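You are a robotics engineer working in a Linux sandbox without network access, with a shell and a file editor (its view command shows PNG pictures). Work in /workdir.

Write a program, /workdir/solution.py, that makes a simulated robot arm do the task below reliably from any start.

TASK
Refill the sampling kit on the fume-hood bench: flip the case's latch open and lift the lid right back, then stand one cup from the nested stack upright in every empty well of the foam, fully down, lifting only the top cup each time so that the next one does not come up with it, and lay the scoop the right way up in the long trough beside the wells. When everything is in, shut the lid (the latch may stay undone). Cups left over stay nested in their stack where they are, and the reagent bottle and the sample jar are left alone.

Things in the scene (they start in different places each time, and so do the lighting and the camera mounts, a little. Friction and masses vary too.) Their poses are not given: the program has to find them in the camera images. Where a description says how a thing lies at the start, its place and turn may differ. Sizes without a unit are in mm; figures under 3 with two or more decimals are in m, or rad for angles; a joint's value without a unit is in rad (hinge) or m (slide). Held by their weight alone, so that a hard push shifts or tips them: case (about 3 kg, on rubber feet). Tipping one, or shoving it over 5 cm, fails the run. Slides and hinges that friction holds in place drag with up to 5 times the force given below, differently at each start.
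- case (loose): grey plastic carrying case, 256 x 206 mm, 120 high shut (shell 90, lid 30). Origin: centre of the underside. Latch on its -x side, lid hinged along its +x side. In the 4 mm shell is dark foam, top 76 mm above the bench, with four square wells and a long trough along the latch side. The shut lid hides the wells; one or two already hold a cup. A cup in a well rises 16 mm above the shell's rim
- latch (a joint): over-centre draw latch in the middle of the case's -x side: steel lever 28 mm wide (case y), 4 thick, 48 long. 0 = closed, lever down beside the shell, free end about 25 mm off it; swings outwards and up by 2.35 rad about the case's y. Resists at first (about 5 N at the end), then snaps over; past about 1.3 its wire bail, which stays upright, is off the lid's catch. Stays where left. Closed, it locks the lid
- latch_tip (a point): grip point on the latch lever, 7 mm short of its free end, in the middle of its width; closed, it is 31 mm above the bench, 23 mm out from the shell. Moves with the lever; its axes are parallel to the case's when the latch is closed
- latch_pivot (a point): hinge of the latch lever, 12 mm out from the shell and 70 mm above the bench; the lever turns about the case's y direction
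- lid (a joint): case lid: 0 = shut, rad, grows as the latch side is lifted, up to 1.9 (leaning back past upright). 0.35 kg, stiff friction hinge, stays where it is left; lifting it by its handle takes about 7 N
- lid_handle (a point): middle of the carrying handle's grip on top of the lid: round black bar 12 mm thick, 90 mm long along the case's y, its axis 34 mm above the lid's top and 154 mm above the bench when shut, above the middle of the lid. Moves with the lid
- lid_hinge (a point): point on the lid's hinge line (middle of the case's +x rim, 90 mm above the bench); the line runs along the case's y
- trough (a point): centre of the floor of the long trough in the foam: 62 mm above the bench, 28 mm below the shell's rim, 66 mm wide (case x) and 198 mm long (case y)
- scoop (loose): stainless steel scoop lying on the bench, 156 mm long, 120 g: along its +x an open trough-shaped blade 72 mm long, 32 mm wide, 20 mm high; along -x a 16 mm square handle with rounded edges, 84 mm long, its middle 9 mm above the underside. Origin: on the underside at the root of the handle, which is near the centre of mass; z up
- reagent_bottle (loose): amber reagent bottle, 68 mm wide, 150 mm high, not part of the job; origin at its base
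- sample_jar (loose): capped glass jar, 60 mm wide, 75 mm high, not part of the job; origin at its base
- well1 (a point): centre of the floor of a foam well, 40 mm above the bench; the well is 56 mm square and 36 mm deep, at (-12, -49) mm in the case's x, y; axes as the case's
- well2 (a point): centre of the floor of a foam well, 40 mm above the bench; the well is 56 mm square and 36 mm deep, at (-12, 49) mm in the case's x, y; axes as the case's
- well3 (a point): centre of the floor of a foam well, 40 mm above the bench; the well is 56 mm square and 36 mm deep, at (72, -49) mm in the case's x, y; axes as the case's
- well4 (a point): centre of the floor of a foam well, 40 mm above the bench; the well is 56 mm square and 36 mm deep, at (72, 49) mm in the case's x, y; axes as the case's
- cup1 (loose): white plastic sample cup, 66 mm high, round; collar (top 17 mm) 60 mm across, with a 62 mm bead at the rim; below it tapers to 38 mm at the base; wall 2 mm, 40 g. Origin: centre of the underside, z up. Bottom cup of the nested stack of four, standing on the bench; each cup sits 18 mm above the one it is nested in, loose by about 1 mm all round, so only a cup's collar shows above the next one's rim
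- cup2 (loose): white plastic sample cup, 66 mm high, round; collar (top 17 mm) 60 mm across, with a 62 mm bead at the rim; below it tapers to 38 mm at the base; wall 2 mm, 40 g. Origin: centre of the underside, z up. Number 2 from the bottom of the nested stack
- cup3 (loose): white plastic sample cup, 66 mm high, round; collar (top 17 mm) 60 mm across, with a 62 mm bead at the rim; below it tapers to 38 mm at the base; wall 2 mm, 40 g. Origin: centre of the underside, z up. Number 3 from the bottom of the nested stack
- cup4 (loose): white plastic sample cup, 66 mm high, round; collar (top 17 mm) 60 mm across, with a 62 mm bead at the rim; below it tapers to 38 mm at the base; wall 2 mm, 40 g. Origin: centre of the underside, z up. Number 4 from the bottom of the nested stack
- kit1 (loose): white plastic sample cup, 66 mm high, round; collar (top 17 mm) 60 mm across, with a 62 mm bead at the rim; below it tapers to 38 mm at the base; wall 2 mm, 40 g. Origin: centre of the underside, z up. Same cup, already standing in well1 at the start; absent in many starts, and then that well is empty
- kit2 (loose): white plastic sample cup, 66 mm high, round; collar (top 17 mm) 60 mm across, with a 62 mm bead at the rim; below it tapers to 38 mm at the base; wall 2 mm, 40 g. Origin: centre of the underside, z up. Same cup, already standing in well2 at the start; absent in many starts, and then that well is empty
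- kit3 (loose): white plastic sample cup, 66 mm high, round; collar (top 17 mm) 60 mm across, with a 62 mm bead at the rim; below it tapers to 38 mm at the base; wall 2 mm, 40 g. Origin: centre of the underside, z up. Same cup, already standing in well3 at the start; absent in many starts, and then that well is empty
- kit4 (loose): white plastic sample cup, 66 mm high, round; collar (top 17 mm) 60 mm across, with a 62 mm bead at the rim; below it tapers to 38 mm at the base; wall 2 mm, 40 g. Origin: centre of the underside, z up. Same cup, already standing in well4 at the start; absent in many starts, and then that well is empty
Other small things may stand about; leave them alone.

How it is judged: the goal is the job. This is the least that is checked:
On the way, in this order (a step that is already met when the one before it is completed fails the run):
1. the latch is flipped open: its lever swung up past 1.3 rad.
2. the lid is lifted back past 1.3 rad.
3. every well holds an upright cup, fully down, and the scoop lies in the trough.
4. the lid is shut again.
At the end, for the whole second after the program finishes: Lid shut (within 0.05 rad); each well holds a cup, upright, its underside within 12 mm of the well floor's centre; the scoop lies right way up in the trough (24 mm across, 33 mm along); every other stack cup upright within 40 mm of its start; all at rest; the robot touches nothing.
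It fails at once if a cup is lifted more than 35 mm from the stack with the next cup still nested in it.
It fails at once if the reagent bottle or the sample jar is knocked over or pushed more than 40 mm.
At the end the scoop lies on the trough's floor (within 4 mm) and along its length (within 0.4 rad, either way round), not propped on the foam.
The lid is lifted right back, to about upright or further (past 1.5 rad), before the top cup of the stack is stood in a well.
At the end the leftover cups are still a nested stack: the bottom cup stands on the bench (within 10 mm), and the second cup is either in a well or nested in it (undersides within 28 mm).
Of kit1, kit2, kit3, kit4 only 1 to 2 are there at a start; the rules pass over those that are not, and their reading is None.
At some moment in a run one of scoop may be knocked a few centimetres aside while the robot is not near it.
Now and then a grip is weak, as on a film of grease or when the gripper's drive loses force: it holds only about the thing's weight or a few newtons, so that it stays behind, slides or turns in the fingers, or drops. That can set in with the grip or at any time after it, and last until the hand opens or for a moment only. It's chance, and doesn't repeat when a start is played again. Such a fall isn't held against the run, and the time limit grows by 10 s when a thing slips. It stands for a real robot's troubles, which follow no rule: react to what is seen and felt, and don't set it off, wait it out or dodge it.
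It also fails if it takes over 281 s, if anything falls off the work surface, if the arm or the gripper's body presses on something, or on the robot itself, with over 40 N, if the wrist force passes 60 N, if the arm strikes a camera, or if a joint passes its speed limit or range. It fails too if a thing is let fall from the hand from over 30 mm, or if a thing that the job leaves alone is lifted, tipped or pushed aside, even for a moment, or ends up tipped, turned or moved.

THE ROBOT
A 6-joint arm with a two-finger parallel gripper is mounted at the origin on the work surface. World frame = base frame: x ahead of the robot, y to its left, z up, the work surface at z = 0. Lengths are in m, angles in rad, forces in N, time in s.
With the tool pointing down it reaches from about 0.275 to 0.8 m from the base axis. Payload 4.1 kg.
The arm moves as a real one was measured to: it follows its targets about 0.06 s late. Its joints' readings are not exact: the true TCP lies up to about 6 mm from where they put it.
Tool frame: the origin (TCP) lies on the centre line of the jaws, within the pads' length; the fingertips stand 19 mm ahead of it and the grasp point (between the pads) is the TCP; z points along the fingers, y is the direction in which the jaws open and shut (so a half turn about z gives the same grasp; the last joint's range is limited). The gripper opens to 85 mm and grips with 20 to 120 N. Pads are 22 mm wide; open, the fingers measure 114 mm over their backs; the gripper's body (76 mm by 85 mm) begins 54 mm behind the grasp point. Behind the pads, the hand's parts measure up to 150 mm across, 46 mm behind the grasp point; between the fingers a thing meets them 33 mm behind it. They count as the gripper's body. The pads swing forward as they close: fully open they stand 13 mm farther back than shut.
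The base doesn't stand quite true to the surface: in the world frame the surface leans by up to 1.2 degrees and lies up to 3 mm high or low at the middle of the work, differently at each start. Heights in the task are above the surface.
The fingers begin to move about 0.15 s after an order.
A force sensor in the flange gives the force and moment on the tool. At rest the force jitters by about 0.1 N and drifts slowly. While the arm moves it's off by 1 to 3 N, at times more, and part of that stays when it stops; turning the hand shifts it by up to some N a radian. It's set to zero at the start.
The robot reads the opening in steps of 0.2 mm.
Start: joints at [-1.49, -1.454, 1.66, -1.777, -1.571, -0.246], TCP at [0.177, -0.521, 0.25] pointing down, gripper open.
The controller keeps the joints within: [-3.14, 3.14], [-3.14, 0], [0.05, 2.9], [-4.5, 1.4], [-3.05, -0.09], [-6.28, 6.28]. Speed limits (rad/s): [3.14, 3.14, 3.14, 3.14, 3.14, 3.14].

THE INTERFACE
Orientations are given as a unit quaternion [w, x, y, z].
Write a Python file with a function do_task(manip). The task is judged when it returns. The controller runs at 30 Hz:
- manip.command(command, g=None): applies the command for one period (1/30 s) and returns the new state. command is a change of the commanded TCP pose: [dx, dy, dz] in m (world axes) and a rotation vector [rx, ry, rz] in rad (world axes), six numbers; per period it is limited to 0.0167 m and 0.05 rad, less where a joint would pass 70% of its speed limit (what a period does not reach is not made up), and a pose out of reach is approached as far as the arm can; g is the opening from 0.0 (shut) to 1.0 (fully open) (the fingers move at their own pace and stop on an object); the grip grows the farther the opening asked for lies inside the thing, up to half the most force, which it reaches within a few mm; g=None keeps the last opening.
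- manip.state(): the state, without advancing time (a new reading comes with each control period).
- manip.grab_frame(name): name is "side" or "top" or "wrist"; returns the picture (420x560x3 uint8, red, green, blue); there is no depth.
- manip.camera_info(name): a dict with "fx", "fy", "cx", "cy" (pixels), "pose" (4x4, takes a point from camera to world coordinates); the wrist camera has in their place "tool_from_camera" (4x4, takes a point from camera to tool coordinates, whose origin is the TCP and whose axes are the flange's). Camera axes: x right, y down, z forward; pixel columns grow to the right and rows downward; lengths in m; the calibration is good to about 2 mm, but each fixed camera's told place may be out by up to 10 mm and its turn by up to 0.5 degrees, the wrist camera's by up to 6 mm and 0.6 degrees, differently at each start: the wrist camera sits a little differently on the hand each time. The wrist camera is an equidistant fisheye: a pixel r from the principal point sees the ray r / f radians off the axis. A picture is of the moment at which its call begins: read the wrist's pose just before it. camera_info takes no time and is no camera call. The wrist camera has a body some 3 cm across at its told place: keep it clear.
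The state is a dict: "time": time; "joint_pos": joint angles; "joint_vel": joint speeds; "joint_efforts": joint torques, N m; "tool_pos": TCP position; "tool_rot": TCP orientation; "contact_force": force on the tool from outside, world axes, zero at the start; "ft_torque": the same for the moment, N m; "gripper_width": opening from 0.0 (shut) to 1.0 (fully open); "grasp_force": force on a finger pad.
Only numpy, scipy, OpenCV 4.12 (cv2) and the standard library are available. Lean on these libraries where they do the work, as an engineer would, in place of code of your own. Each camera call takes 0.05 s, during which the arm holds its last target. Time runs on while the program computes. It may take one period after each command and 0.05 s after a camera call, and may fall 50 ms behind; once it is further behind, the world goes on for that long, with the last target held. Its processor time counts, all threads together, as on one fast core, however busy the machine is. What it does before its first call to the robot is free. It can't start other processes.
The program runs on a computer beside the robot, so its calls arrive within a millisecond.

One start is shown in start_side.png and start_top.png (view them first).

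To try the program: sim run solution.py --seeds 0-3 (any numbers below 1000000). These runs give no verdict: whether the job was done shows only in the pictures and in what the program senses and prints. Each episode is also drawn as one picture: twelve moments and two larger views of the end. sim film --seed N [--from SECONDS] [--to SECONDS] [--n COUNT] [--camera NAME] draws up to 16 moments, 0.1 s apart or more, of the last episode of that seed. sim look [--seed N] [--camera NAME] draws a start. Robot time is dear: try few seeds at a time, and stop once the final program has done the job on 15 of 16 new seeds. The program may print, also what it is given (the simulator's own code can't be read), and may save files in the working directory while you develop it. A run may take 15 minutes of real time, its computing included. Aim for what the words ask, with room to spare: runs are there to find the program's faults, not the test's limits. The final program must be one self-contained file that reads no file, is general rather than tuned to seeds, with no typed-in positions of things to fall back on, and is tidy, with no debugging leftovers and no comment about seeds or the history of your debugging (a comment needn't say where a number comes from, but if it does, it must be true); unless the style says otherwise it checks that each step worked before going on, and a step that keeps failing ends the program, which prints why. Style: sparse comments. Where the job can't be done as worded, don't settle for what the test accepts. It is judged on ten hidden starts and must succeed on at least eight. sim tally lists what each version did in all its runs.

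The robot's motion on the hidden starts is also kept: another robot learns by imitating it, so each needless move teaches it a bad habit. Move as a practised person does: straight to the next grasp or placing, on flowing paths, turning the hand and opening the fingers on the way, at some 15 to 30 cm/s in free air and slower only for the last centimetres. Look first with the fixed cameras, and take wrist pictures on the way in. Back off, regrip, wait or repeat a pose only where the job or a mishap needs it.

View /workdir/start_side.png

View /workdir/start_top.png

```bash
cd /workdir; ls -la; sim --help; sim run --help; sim film --help; sim look --help; nproc; python3 -V; python3 -c "import scipy,numpy,cv2;print(scipy.__version__,numpy.__version__,cv2.__version__)"; pip list 2>/dev/null
```

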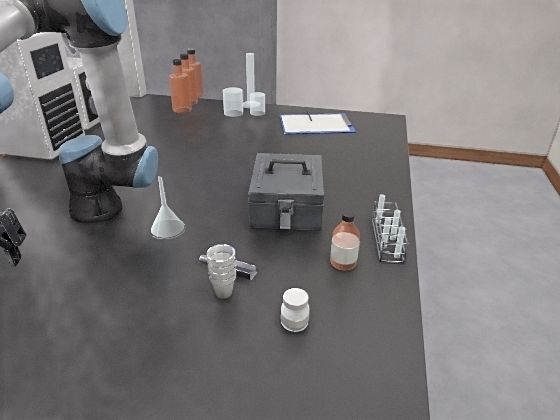

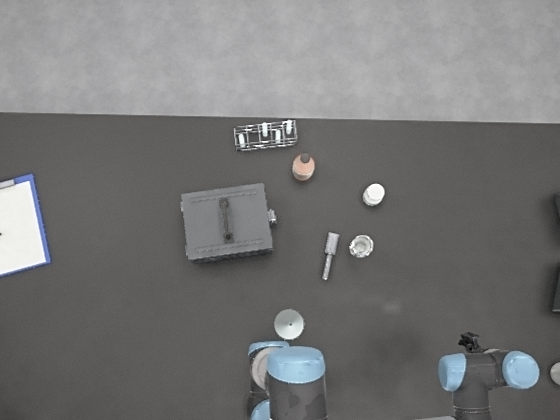

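```text
total 576
drwxr-xr-x  3 agent agent   4096 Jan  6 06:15 .
drwxr-xr-x 23 root  root    4096 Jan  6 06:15 ..
drwxr-xr-x  2 agent agent   4096 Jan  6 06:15 pics
-rw-r--r--  1 agent agent 305484 Jan  1  1970 start_side.png
-rw-r--r--  1 agent agent 269603 Jan  1  1970 start_top.png
usage: sim [-h] {run,look,film,tally} ...

positional arguments:
  {run,look,film,tally}

options:
  -h, --help            show this help message and exit
usage: sim run [-h] [--seeds SEEDS] [--film] program

positional arguments:
  program

options:
  -h, --help     show this help message and exit
  --seeds SEEDS
  --film
usage: sim film [-h] [--seed SEED] [--from START] [--to STOP] [--n N]
                [--camera CAMERA]

options:
  -h, --help       show this help message and exit
  --seed SEED
  --from START
  --to STOP
  --n N
  --camera CAMERA
usage: sim look [-h] [--seed SEED] [--camera CAMERA]

options:
  -h, --help       show this help message and exit
  --seed SEED
  --camera CAMERA
4
Python 3.13.15
1.16.1 2.3.5 4.12.0
```

```bash
cd /workdir; for s in 0 1 2; do sim look --seed $s; done; sim look --seed 0 --camera wrist; sim look --seed 0 --camera top; ls -la pics; sim tally
```

```text
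picture: /workdir/pics/look_1.png
picture: /workdir/pics/look_2.png
picture: /workdir/pics/look_3.png
picture: /workdir/pics/look_4.png
picture: /workdir/pics/look_5.png
total 1444
drwxr-xr-x 2 agent agent   4096 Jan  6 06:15 .
drwxr-xr-x 3 agent agent   4096 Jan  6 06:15 ..
-rw-r--r-- 1 agent agent 307695 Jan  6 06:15 look_1.png
-rw-r--r-- 1 agent agent 313342 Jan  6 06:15 look_2.png
-rw-r--r-- 1 agent agent 303524 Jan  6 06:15 look_3.png
-rw-r--r-- 1 agent agent 268193 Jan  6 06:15 look_4.png
-rw-r--r-- 1 agent agent 265811 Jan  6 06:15 look_5.png
no runs yet
```

View /workdir/pics/look_1.png

View /workdir/pics/look_4.png

```bash
cd /workdir; for s in 3 4 5 6 7 8 9 10 11 12 13 14; do sim look --seed $s --camera top; done; for s in 3 4 5 6 7 8 9 10 11 12 13 14; do sim look --seed $s --camera side; done
python3 -c "
import cv2,numpy as np
def m(r,o):
    im=[cv2.imread(f'pics/look_{i}.png') for i in r]
    cv2.imwrite(o,np.vstack([np.hstack(im[i:i+3]) for i in range(0,12,3)]))
m(range(6,18),'m_top.png');m(range(18,30),'m_side.png')"
```

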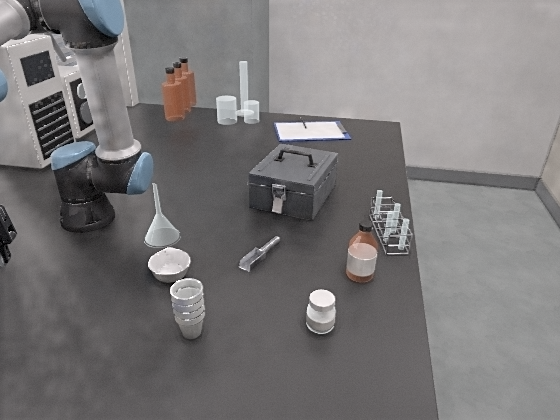

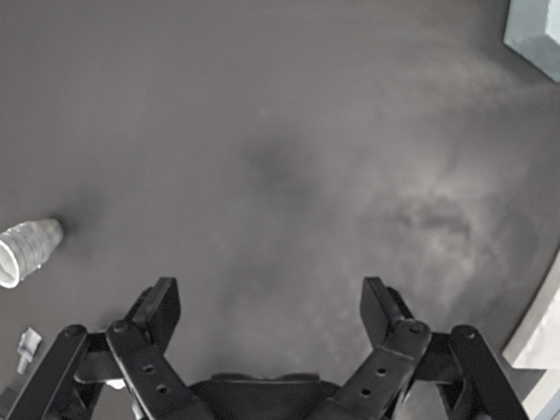

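```text
picture: /workdir/pics/look_6.png
picture: /workdir/pics/look_7.png
picture: /workdir/pics/look_8.png
picture: /workdir/pics/look_9.png
picture: /workdir/pics/look_10.png
picture: /workdir/pics/look_11.png
picture: /workdir/pics/look_12.png
picture: /workdir/pics/look_13.png
picture: /workdir/pics/look_14.png
picture: /workdir/pics/look_15.png
picture: /workdir/pics/look_16.png
picture: /workdir/pics/look_17.png
picture: /workdir/pics/look_18.png
picture: /workdir/pics/look_19.png
picture: /workdir/pics/look_20.png
picture: /workdir/pics/look_21.png
picture: /workdir/pics/look_22.png
picture: /workdir/pics/look_23.png
picture: /workdir/pics/look_24.png
picture: /workdir/pics/look_25.png
picture: /workdir/pics/look_26.png
picture: /workdir/pics/look_27.png
picture: /workdir/pics/look_28.png
picture: /workdir/pics/look_29.png
```

View /workdir/m_top.png

View /workdir/m_side.png

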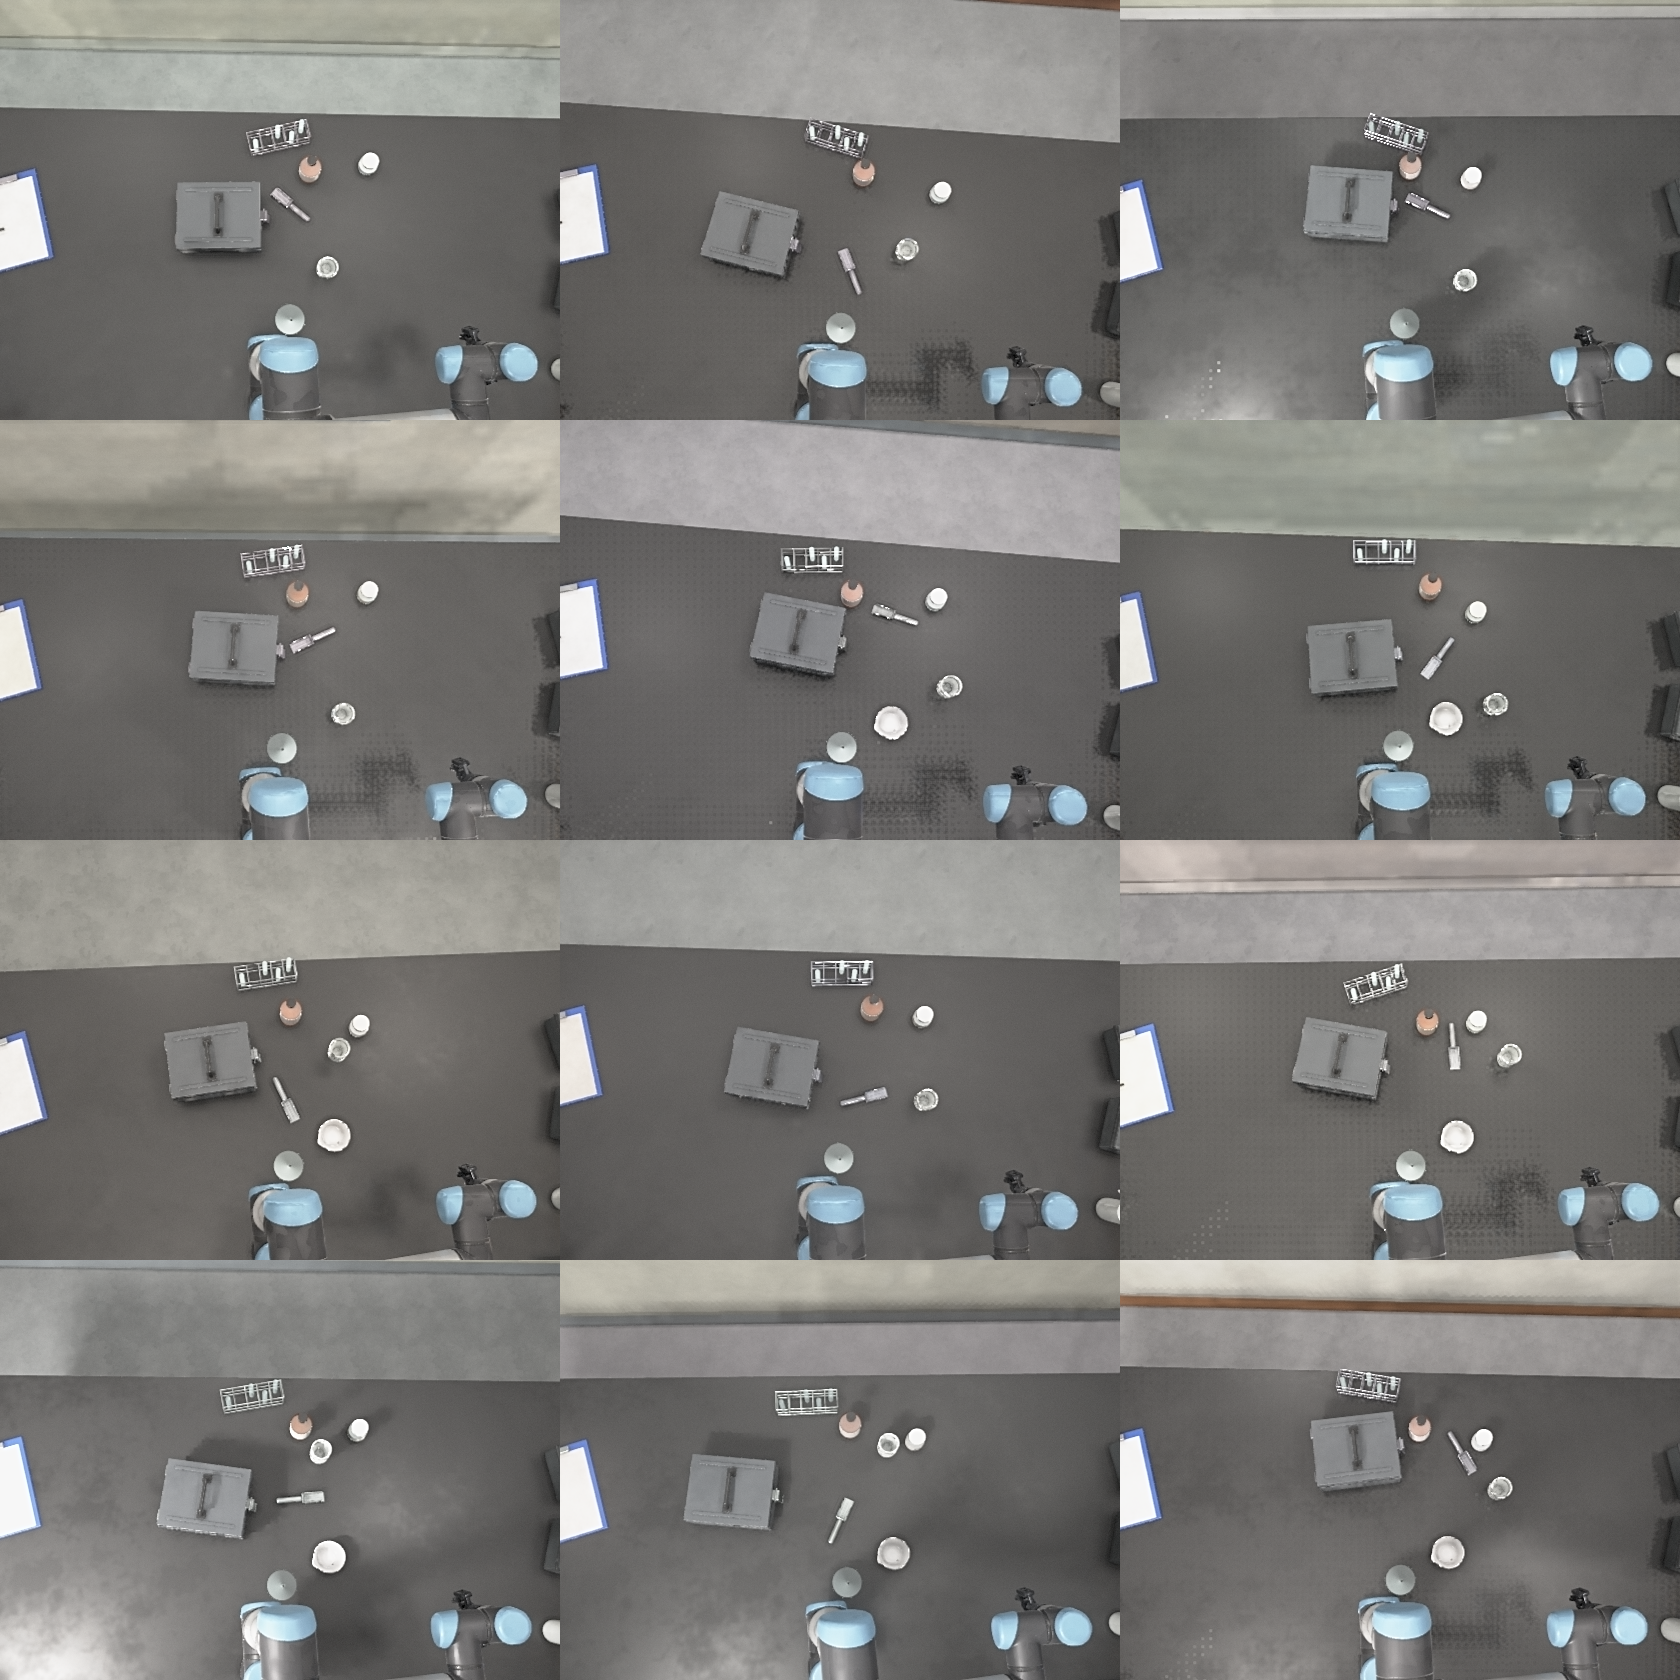

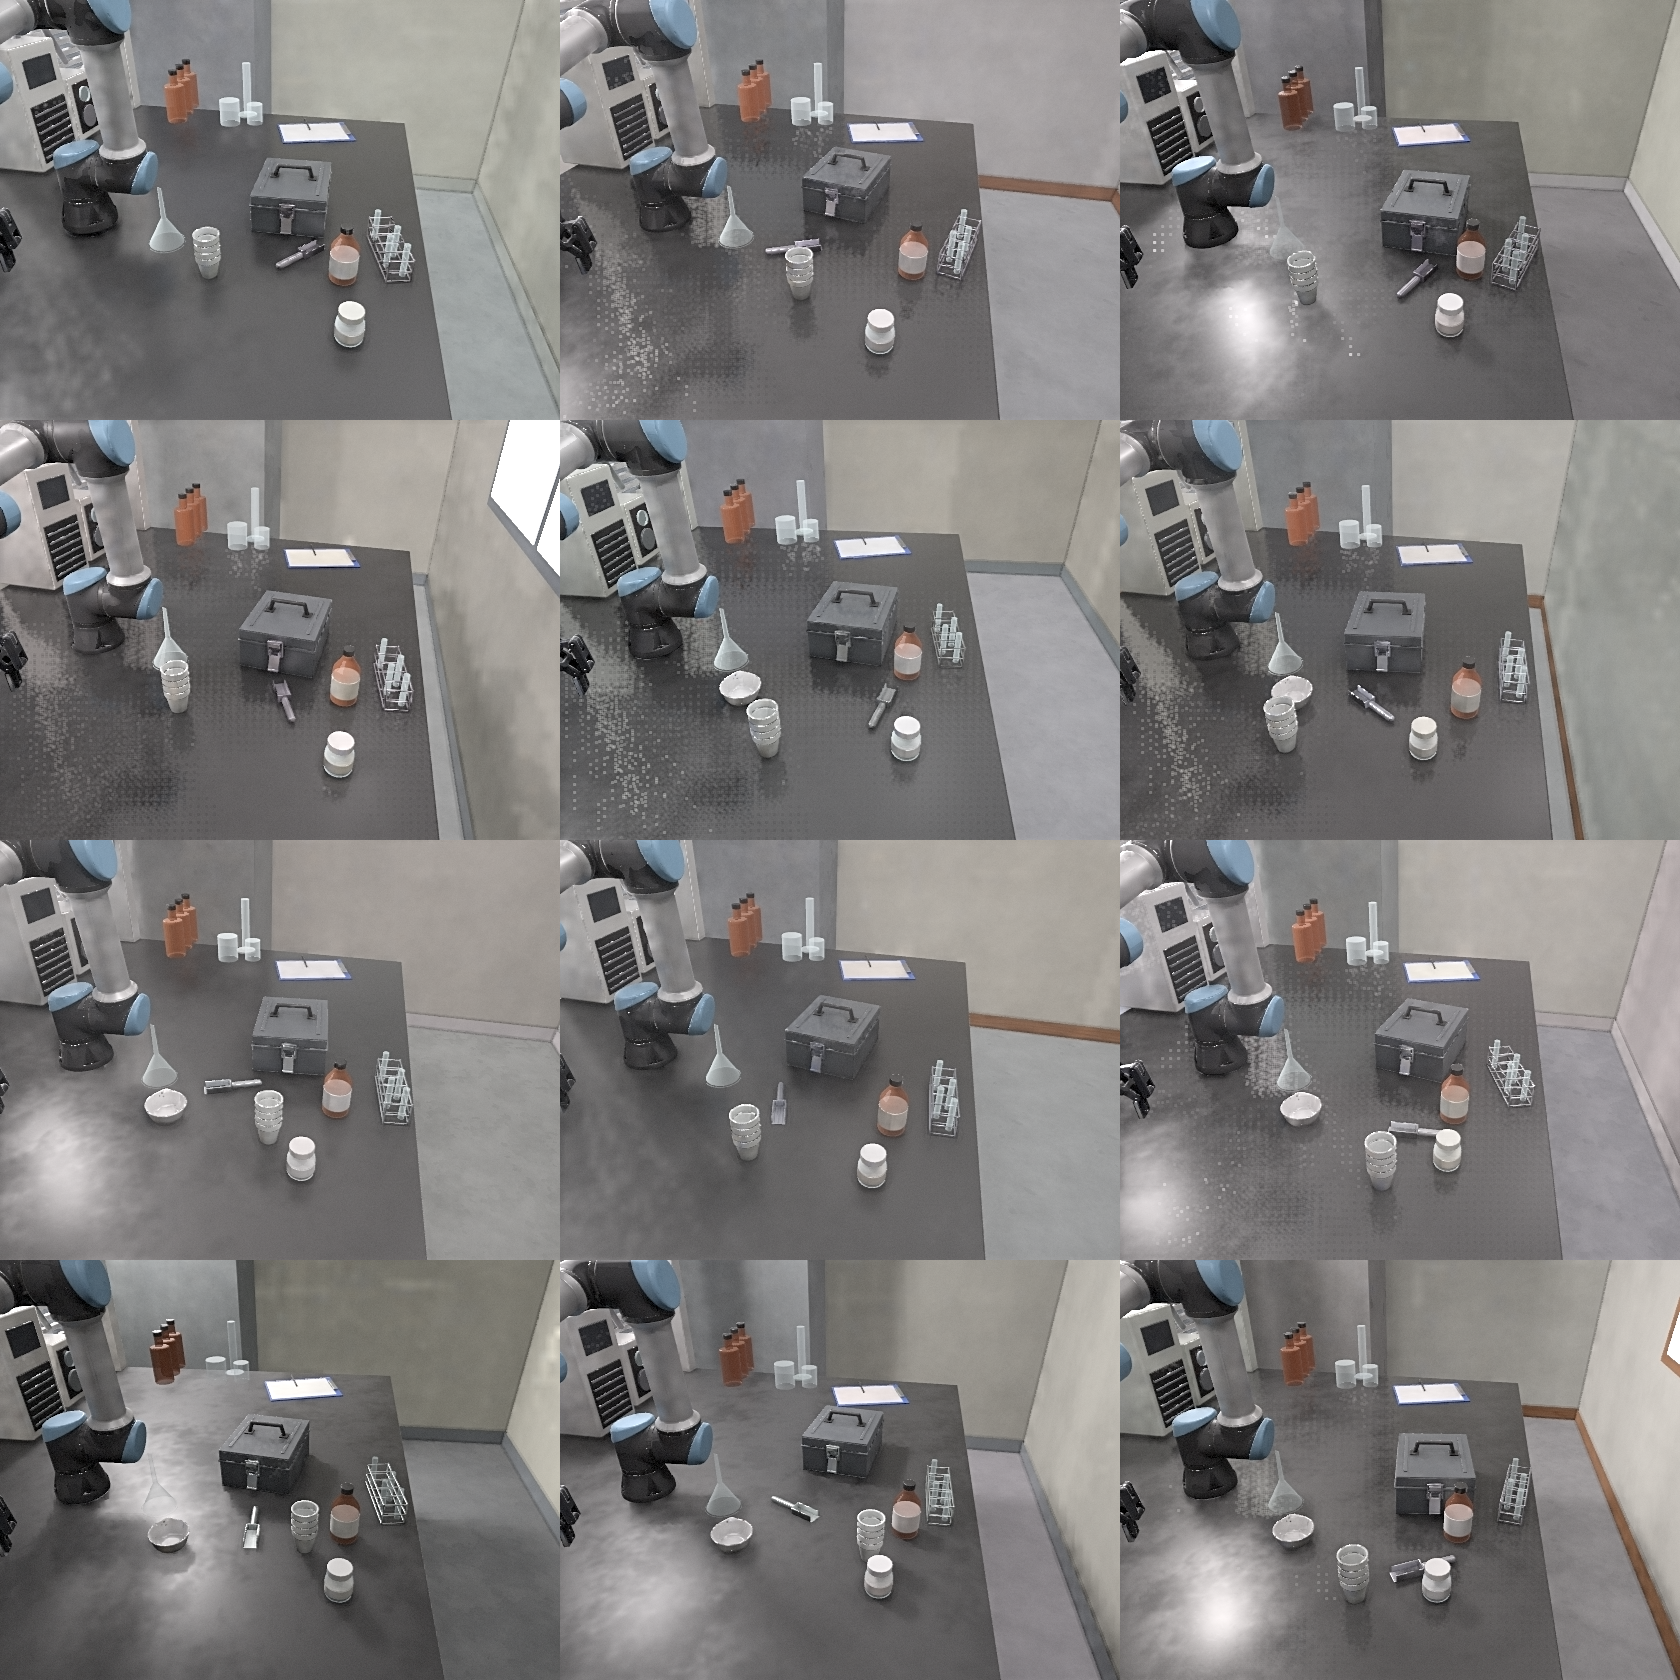

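```bash
mkdir -p /workdir/dev /workdir/data; cd /workdir; cat > dev/grab.py <<'E'
import numpy as np, pickle, os, time
def do_task(m):
    d={n:(m.grab_frame(n),m.camera_info(n)) for n in('side','top','wrist')}
    d['state']=m.state()
    k=len([f for f in os.listdir('/workdir/data') if f.startswith('s')])
    pickle.dump(d,open(f'/workdir/data/s{k:03d}.pkl','wb'))
    np.set_printoptions(precision=4,suppress=True)
    for n in('side','top','wrist'): print(n,d[n][1])
    print(d['state'], os.getcwd())
E
time sim run dev/grab.py --seeds 0; ls data
```

```text
seed 0: ran (1.45 s)
  peaks (forces smoothed over 0.04 s; joint_speed as a share of its limit): {'wrist_N': 0.03, 'joint_speed': 0.0}
  printed:
    side {'fx': 438.58898053881546, 'fy': 438.58898053881546, 'cx': 280.6181176233326, 'cy': 209.53069615979774, 'pose': array([[ 0.9822,  0.0993, -0.1595,  0.7632],
           [ 0.1877, -0.4836,  0.8549, -0.9936],
           [ 0.0078, -0.8696, -0.4936,  0.6777],
           [ 0.    ,  0.    ,  0.    ,  1.    ]])}
    top {'fx': 520.9505588713807, 'fy': 520.9505588713807, 'cx': 273.76883758396536, 'cy': 217.73271475638273, 'pose': array([[-0.0101, -0.9809,  0.1945,  0.2745],
           [-0.9999,  0.012 ,  0.0086, -0.0371],
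           [-0.0108, -0.1944, -0.9809,  1.6708],
           [ 0.    ,  0.    ,  0.    ,  1.    ]])}
    wrist {'fx': 325.19226210127806, 'fy': 325.19226210127806, 'cx': 278.9809080868368, 'cy': 212.45252285714912, 'tool_from_camera': array([[-0.0005, -0.9543, -0.2989,  0.0753],
           [ 1.    , -0.0007,  0.0005,  0.0068],
           [-0.0007, -0.2989,  0.9543, -0.1241],
           [ 0.    ,  0.    ,  0.    ,  1.    ]])}
    {'time': 0.15, 'joint_pos': array([-1.4901, -1.4535,  1.66  , -1.7773, -1.5708, -0.2461]), 'joint_vel': array([-0.0018, -0.0008, -0.0027,  0.0016, -0.0011, -0.0002]), 'joint_efforts': array([ -0.1826, -27.5375, -22.7407,  -2.5364,   0.0047,   0.0036]), 'tool_pos': array([ 0.1766, -0.5209,  0.2503]), 'tool_rot': array([ 0.    ,  0.8127, -0.5826, -0.    ]), 'contact_force': array([-0.0267,  0.0938, -0.0599]), 'ft_torque': array([-0.0003,  0.0114, -0.0122]), 'grasp_force': 0.0, 'gripper_width': 1.0001405152224825} /workdir
1 run
s000.pkl

real	0m5.813s
user	0m0.041s
sys	0m0.000s
```

```bash
cd /workdir; sed -i '/print/d' dev/grab.py; for s in $(seq 1 23); do sim run dev/grab.py --seeds $s >/dev/null; done; ls data | wc -l; ls pics | tail -3
cat > dev/kin.py <<'E'
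import numpy as np
from scipy.spatial.transform import Rotation as Rot
D=[.1625,0,0,.1333,.0997,.0996];A=[0,-.425,-.3922,0,0,0];AL=[np.pi/2,0,0,np.pi/2,-np.pi/2,0]
def fk(q):
    T=np.diag([-1.,-1,1,1]);Ts=[]
    for i in range(6):
        c,s,ca,sa=np.cos(q[i]),np.sin(q[i]),np.cos(AL[i]),np.sin(AL[i])
        T=T@np.array([[c,-s*ca,s*sa,A[i]*c],[s,c*ca,-c*sa,A[i]*s],[0,sa,ca,D[i]],[0,0,0,1]]);Ts.append(T)
    return Ts
if __name__=='__main__':
    np.set_printoptions(precision=4,suppress=True)
    for T in fk([-1.4901, -1.4535,  1.66  , -1.7773, -1.5708, -0.2461]):print(T[:3,3])
    print(T, Rot.from_quat([0.8127, -0.5826,0,0]).as_matrix())
E
python3 dev/kin.py
```

```text
24
look_7.png
look_8.png
look_9.png
[0.     0.     0.1625]
[ 0.004  -0.0496  0.5846]
[ 0.035  -0.4322  0.5042]
[ 0.1678 -0.4214  0.5042]
[ 0.1759 -0.5208  0.5042]
[ 0.1759 -0.5208  0.4046]
[[-0.9471 -0.321  -0.      0.1759]
 [-0.321   0.9471 -0.     -0.5208]
 [ 0.     -0.     -1.      0.4046]
 [ 0.      0.      0.      1.    ]] [[ 0.3211 -0.947   0.    ]
 [-0.947  -0.3211 -0.    ]
 [ 0.      0.     -1.    ]]
```

```bash
cd /workdir; cat > dev/common.py <<'E'
import pickle,numpy as np,cv2
np.set_printoptions(precision=4,suppress=True,linewidth=200)
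def load(k): return pickle.load(open(f'/workdir/data/s{k:03d}.pkl','rb'))
def save(n,ims,c=3):
    ims=list(ims)
    while len(ims)%c: ims.append(ims[0]*0)
    cv2.imwrite('/workdir/'+n,np.vstack([np.hstack(ims[i:i+c]) for i in range(0,len(ims),c)])[...,::-1])
E
cd dev; python3 -c "
from common import *
for k in range(24):
    d=load(k);w=d['wrist'][1];print(k,w['tool_from_camera'][:3,3],w['tool_from_camera'][:3,2],round(w['fx'],1),round(w['cx'],1),round(w['cy'],1),d['top'][1]['pose'][:3,3],d['side'][1]['pose'][:3,3],d['state']['tool_pos'])
z=lambda im,x,y,w,h,s:cv2.resize(im[y:y+h,x:x+w],None,fx=s,fy=s,interpolation=cv2.INTER_CUBIC)
save('v.png',[z(load(k)[n][0],x,y,240,180,3) for k in (0,12,14) for n,x,y in(('top',150,130),('side',170,130))],2)
save('v2.png',[load(k)['wrist'][0][240:] for k in range(24)],3)
"
```

View /workdir/v.png

View /workdir/v2.png

```text
0 [ 0.0753  0.0068 -0.1241] [-0.2989  0.0005  0.9543] 325.2 279.0 212.5 [ 0.2745 -0.0371  1.6708] [ 0.7632 -0.9936  0.6777] [ 0.1766 -0.5209  0.2503]
1 [ 0.0753  0.0068 -0.1241] [-0.2989  0.0005  0.9543] 325.2 279.0 212.5 [ 0.2795 -0.0045  1.6911] [ 0.7742 -0.9713  0.6986] [ 0.1766 -0.5209  0.2503]
2 [ 0.0753  0.0068 -0.1241] [-0.2989  0.0005  0.9543] 325.2 279.0 212.5 [ 0.2604 -0.0149  1.6943] [ 0.7575 -0.9757  0.7101] [ 0.1766 -0.5209  0.2503]
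3 [ 0.0753  0.0068 -0.1241] [-0.2989  0.0005  0.9543] 325.2 279.0 212.5 [ 0.2454 -0.0176  1.6874] [ 0.7288 -0.9623  0.684 ] [ 0.1766 -0.5209  0.2503]
4 [ 0.0753  0.0068 -0.1241] [-0.2989  0.0005  0.9543] 325.2 279.0 212.5 [ 0.2732 -0.0141  1.6944] [ 0.7865 -0.9981  0.7196] [ 0.1765 -0.5208  0.2503]
5 [ 0.0753  0.0068 -0.1241] [-0.2989  0.0005  0.9543] 325.2 279.0 212.5 [ 0.2641 -0.0246  1.6758] [ 0.7437 -0.9878  0.691 ] [ 0.1766 -0.5209  0.2503]
6 [ 0.0753  0.0068 -0.1241] [-0.2989  0.0005  0.9543] 325.2 279.0 212.5 [ 0.3129 -0.0267  1.6881] [ 0.7715 -0.9841  0.6987] [ 0.1766 -0.5209  0.2503]
7 [ 0.0753  0.0068 -0.1241] [-0.2989  0.0005  0.9543] 325.2 279.0 212.5 [ 0.2316 -0.045   1.6691] [ 0.737  -0.9995  0.6959] [ 0.1765 -0.5209  0.2503]
8 [ 0.0753  0.0068 -0.1241] [-0.2989  0.0005  0.9543] 325.2 279.0 212.5 [0.2972 0.0017 1.687 ] [ 0.7815 -0.9854  0.7274] [ 0.1766 -0.5209  0.2503]
9 [ 0.0753  0.0068 -0.1241] [-0.2989  0.0005  0.9543] 325.2 279.0 212.5 [0.2892 0.006  1.6959] [ 0.7849 -0.9631  0.7107] [ 0.1765 -0.5209  0.2503]
10 [ 0.0753  0.0068 -0.1241] [-0.2989  0.0005  0.9543] 325.2 279.0 212.5 [ 0.3138 -0.0327  1.7023] [ 0.7896 -0.9692  0.7191] [ 0.1765 -0.5209  0.2503]
11 [ 0.0753  0.0068 -0.1241] [-0.2989  0.0005  0.9543] 325.2 279.0 212.5 [ 0.2452 -0.0048  1.6931] [ 0.7654 -0.9837  0.7382] [ 0.1765 -0.5209  0.2503]
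12 [ 0.0753  0.0068 -0.1241] [-0.2989  0.0005  0.9543] 325.2 279.0 212.5 [0.249  0.0155 1.6766] [ 0.735  -0.9579  0.7341] [ 0.1766 -0.5209  0.2503]
13 [ 0.0753  0.0068 -0.1241] [-0.2989  0.0005  0.9543] 325.2 279.0 212.5 [ 0.3075 -0.0184  1.6994] [ 0.7578 -0.9834  0.7131] [ 0.1766 -0.5209  0.2503]
14 [ 0.0753  0.0068 -0.1241] [-0.2989  0.0005  0.9543] 325.2 279.0 212.5 [0.2686 0.008  1.6828] [ 0.7471 -0.9837  0.7134] [ 0.1766 -0.5209  0.2503]
15 [ 0.0753  0.0068 -0.1241] [-0.2989  0.0005  0.9543] 325.2 279.0 212.5 [ 0.2571 -0.0302  1.6907] [ 0.7549 -0.9831  0.7004] [ 0.1766 -0.5209  0.2503]
16 [ 0.0753  0.0068 -0.1241] [-0.2989  0.0005  0.9543] 325.2 279.0 212.5 [ 0.2667 -0.0165  1.6943] [ 0.7824 -0.993   0.7049] [ 0.1765 -0.5209  0.2503]
17 [ 0.0753  0.0068 -0.1241] [-0.2989  0.0005  0.9543] 325.2 279.0 212.5 [ 0.2818 -0.0208  1.677 ] [ 0.7526 -1.0044  0.6788] [ 0.1765 -0.5209  0.2503]
18 [ 0.0753  0.0068 -0.1241] [-0.2989  0.0005  0.9543] 325.2 279.0 212.5 [ 0.2473 -0.0309  1.684 ] [ 0.7381 -0.9762  0.7236] [ 0.1766 -0.5209  0.2503]
19 [ 0.0753  0.0068 -0.1241] [-0.2989  0.0005  0.9543] 325.2 279.0 212.5 [ 0.27   -0.0301  1.6815] [ 0.7542 -0.9924  0.7046] [ 0.1766 -0.5209  0.2503]
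20 [ 0.0753  0.0068 -0.1241] [-0.2989  0.0005  0.9543] 325.2 279.0 212.5 [0.2659 0.0301 1.6937] [ 0.7435 -0.9864  0.7128] [ 0.1766 -0.5209  0.2503]
21 [ 0.0753  0.0068 -0.1241] [-0.2989  0.0005  0.9543] 325.2 279.0 212.5 [0.3153 0.0241 1.6872] [ 0.7655 -0.9662  0.7099] [ 0.1765 -0.5209  0.2503]
22 [ 0.0753  0.0068 -0.1241] [-0.2989  0.0005  0.9543] 325.2 279.0 212.5 [ 0.2689 -0.0122  1.6674] [ 0.7648 -0.9823  0.7141] [ 0.1766 -0.5209  0.2503]
23 [ 0.0753  0.0068 -0.1241] [-0.2989  0.0005  0.9543] 325.2 279.0 212.5 [0.2638 0.0109 1.701 ] [ 0.741  -0.9838  0.7317] [ 0.1766 -0.5209  0.2503]
```

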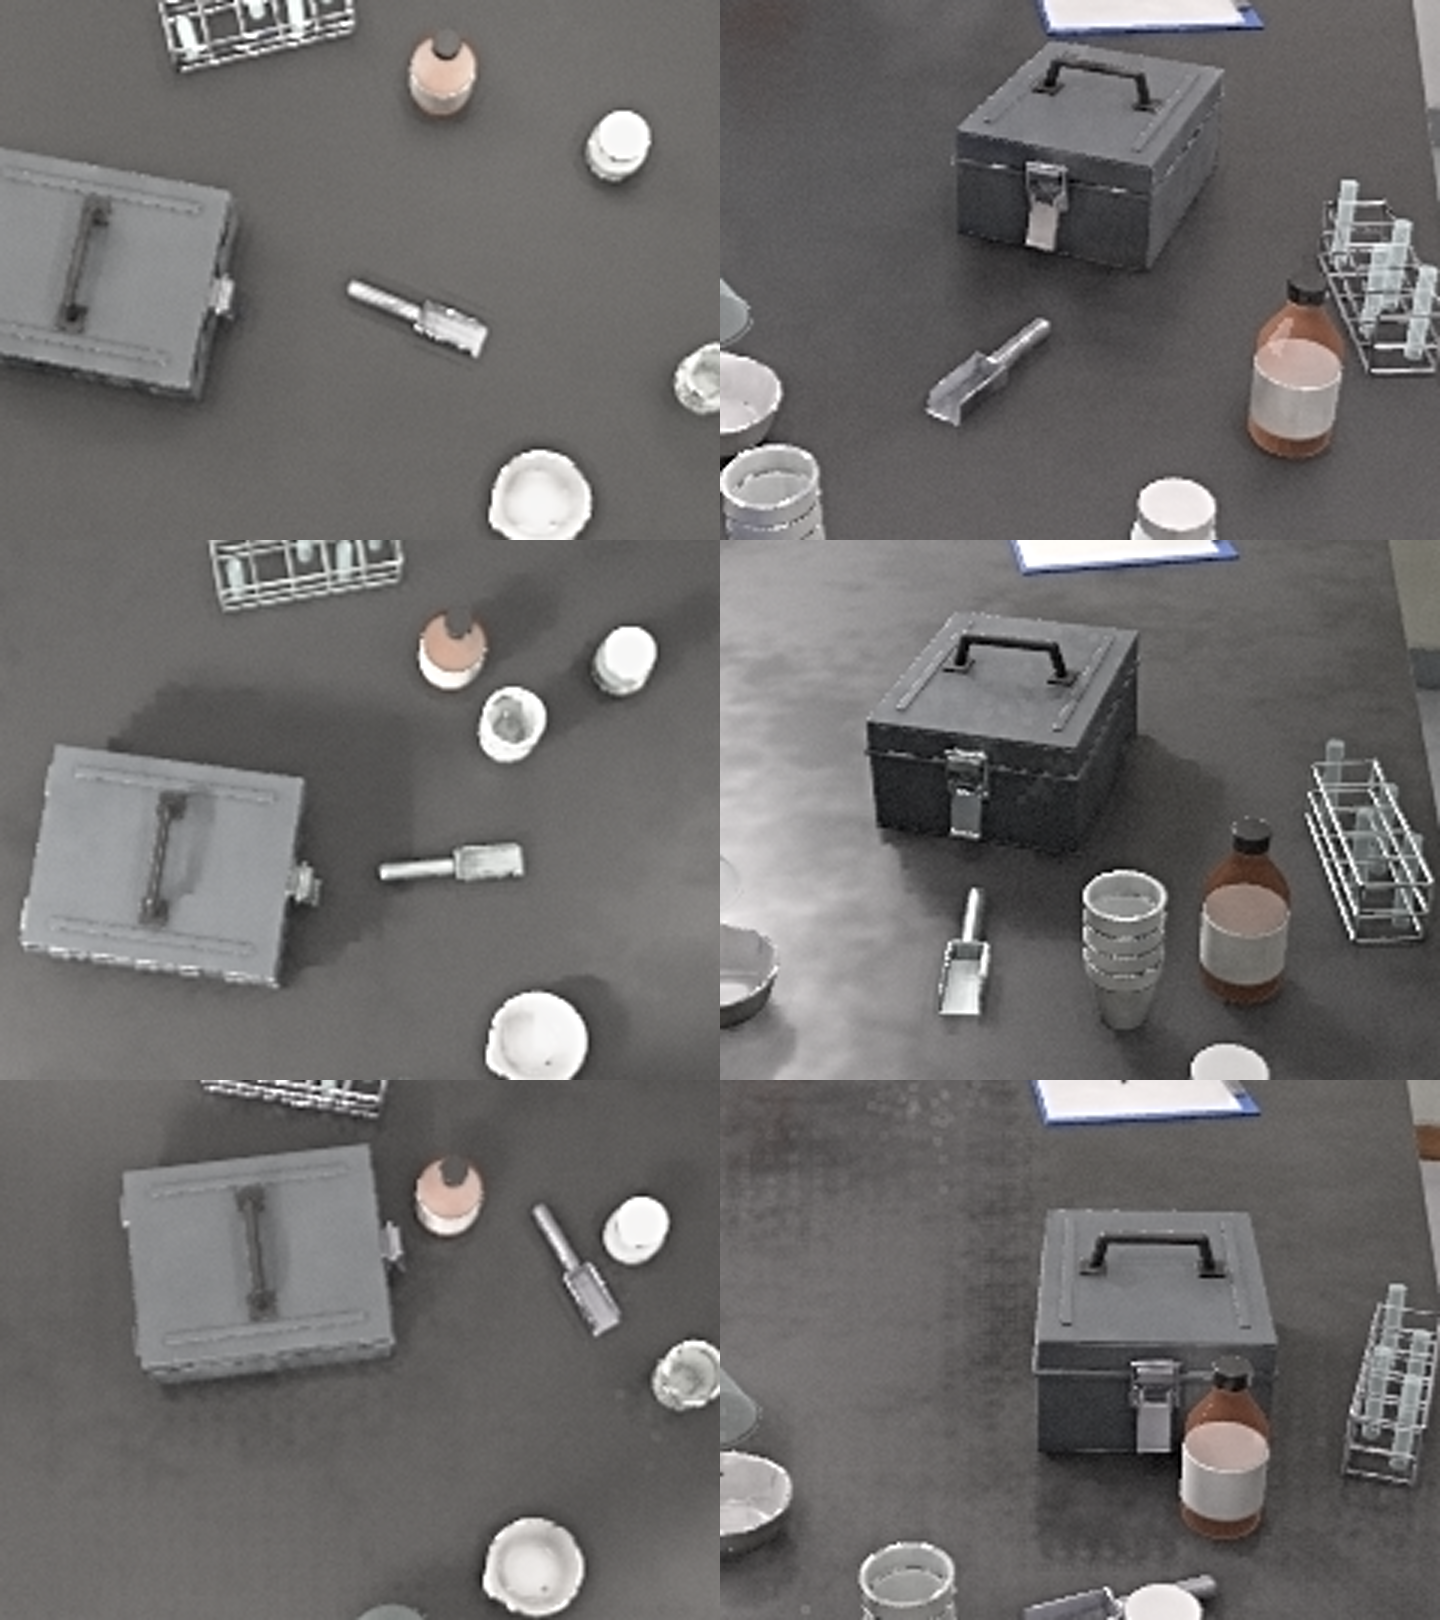

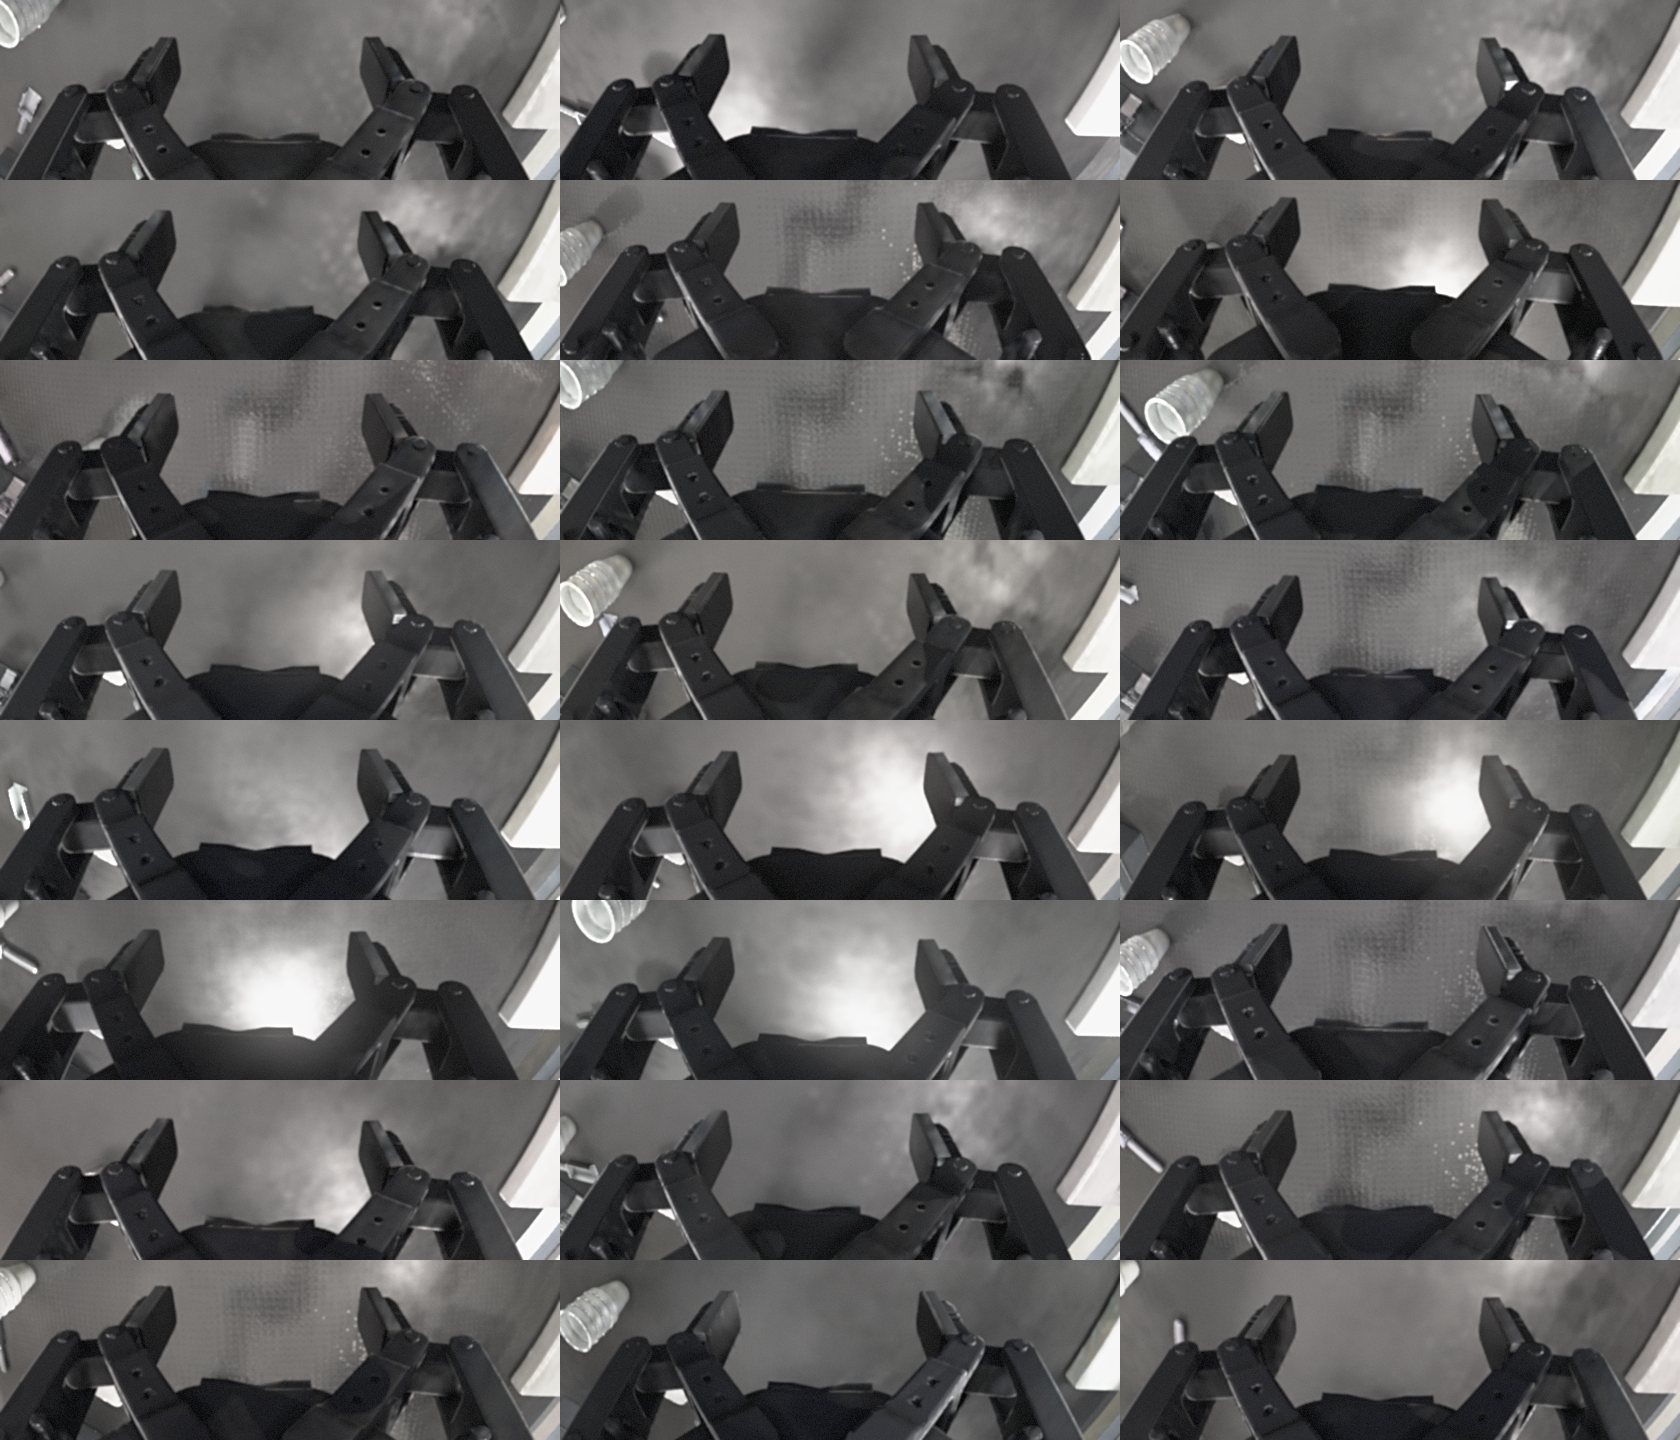

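```bash
cd /workdir/dev; cat >> common.py <<'E'
def zoom(im,x,y,w,h,s,grid=0,gain=1):
    o=cv2.resize(im[y:y+h,x:x+w],None,fx=s,fy=s,interpolation=cv2.INTER_CUBIC)
    o=np.clip(o*float(gain),0,255).astype(np.uint8)
    if grid:
        for u in range((x//grid+1)*grid,x+w,grid):
            X=int((u-x+.5)*s);o[::4,X]=(255,255,0);cv2.putText(o,str(u),(X+2,12),0,.4,(255,0,0))
        for v in range((y//grid+1)*grid,y+h,grid):
            Y=int((v-y+.5)*s);o[Y,::4]=(255,255,0);cv2.putText(o,str(v),(2,Y-2),0,.4,(255,0,0))
    return o
E
python3 -c "
from common import *
im=load(12)['wrist'][0]
save('v.png',[zoom(im,0,255,280,165,5,20,1.6),zoom(im,280,255,280,165,5,20,1.6)],1)"
```

View /workdir/v.png

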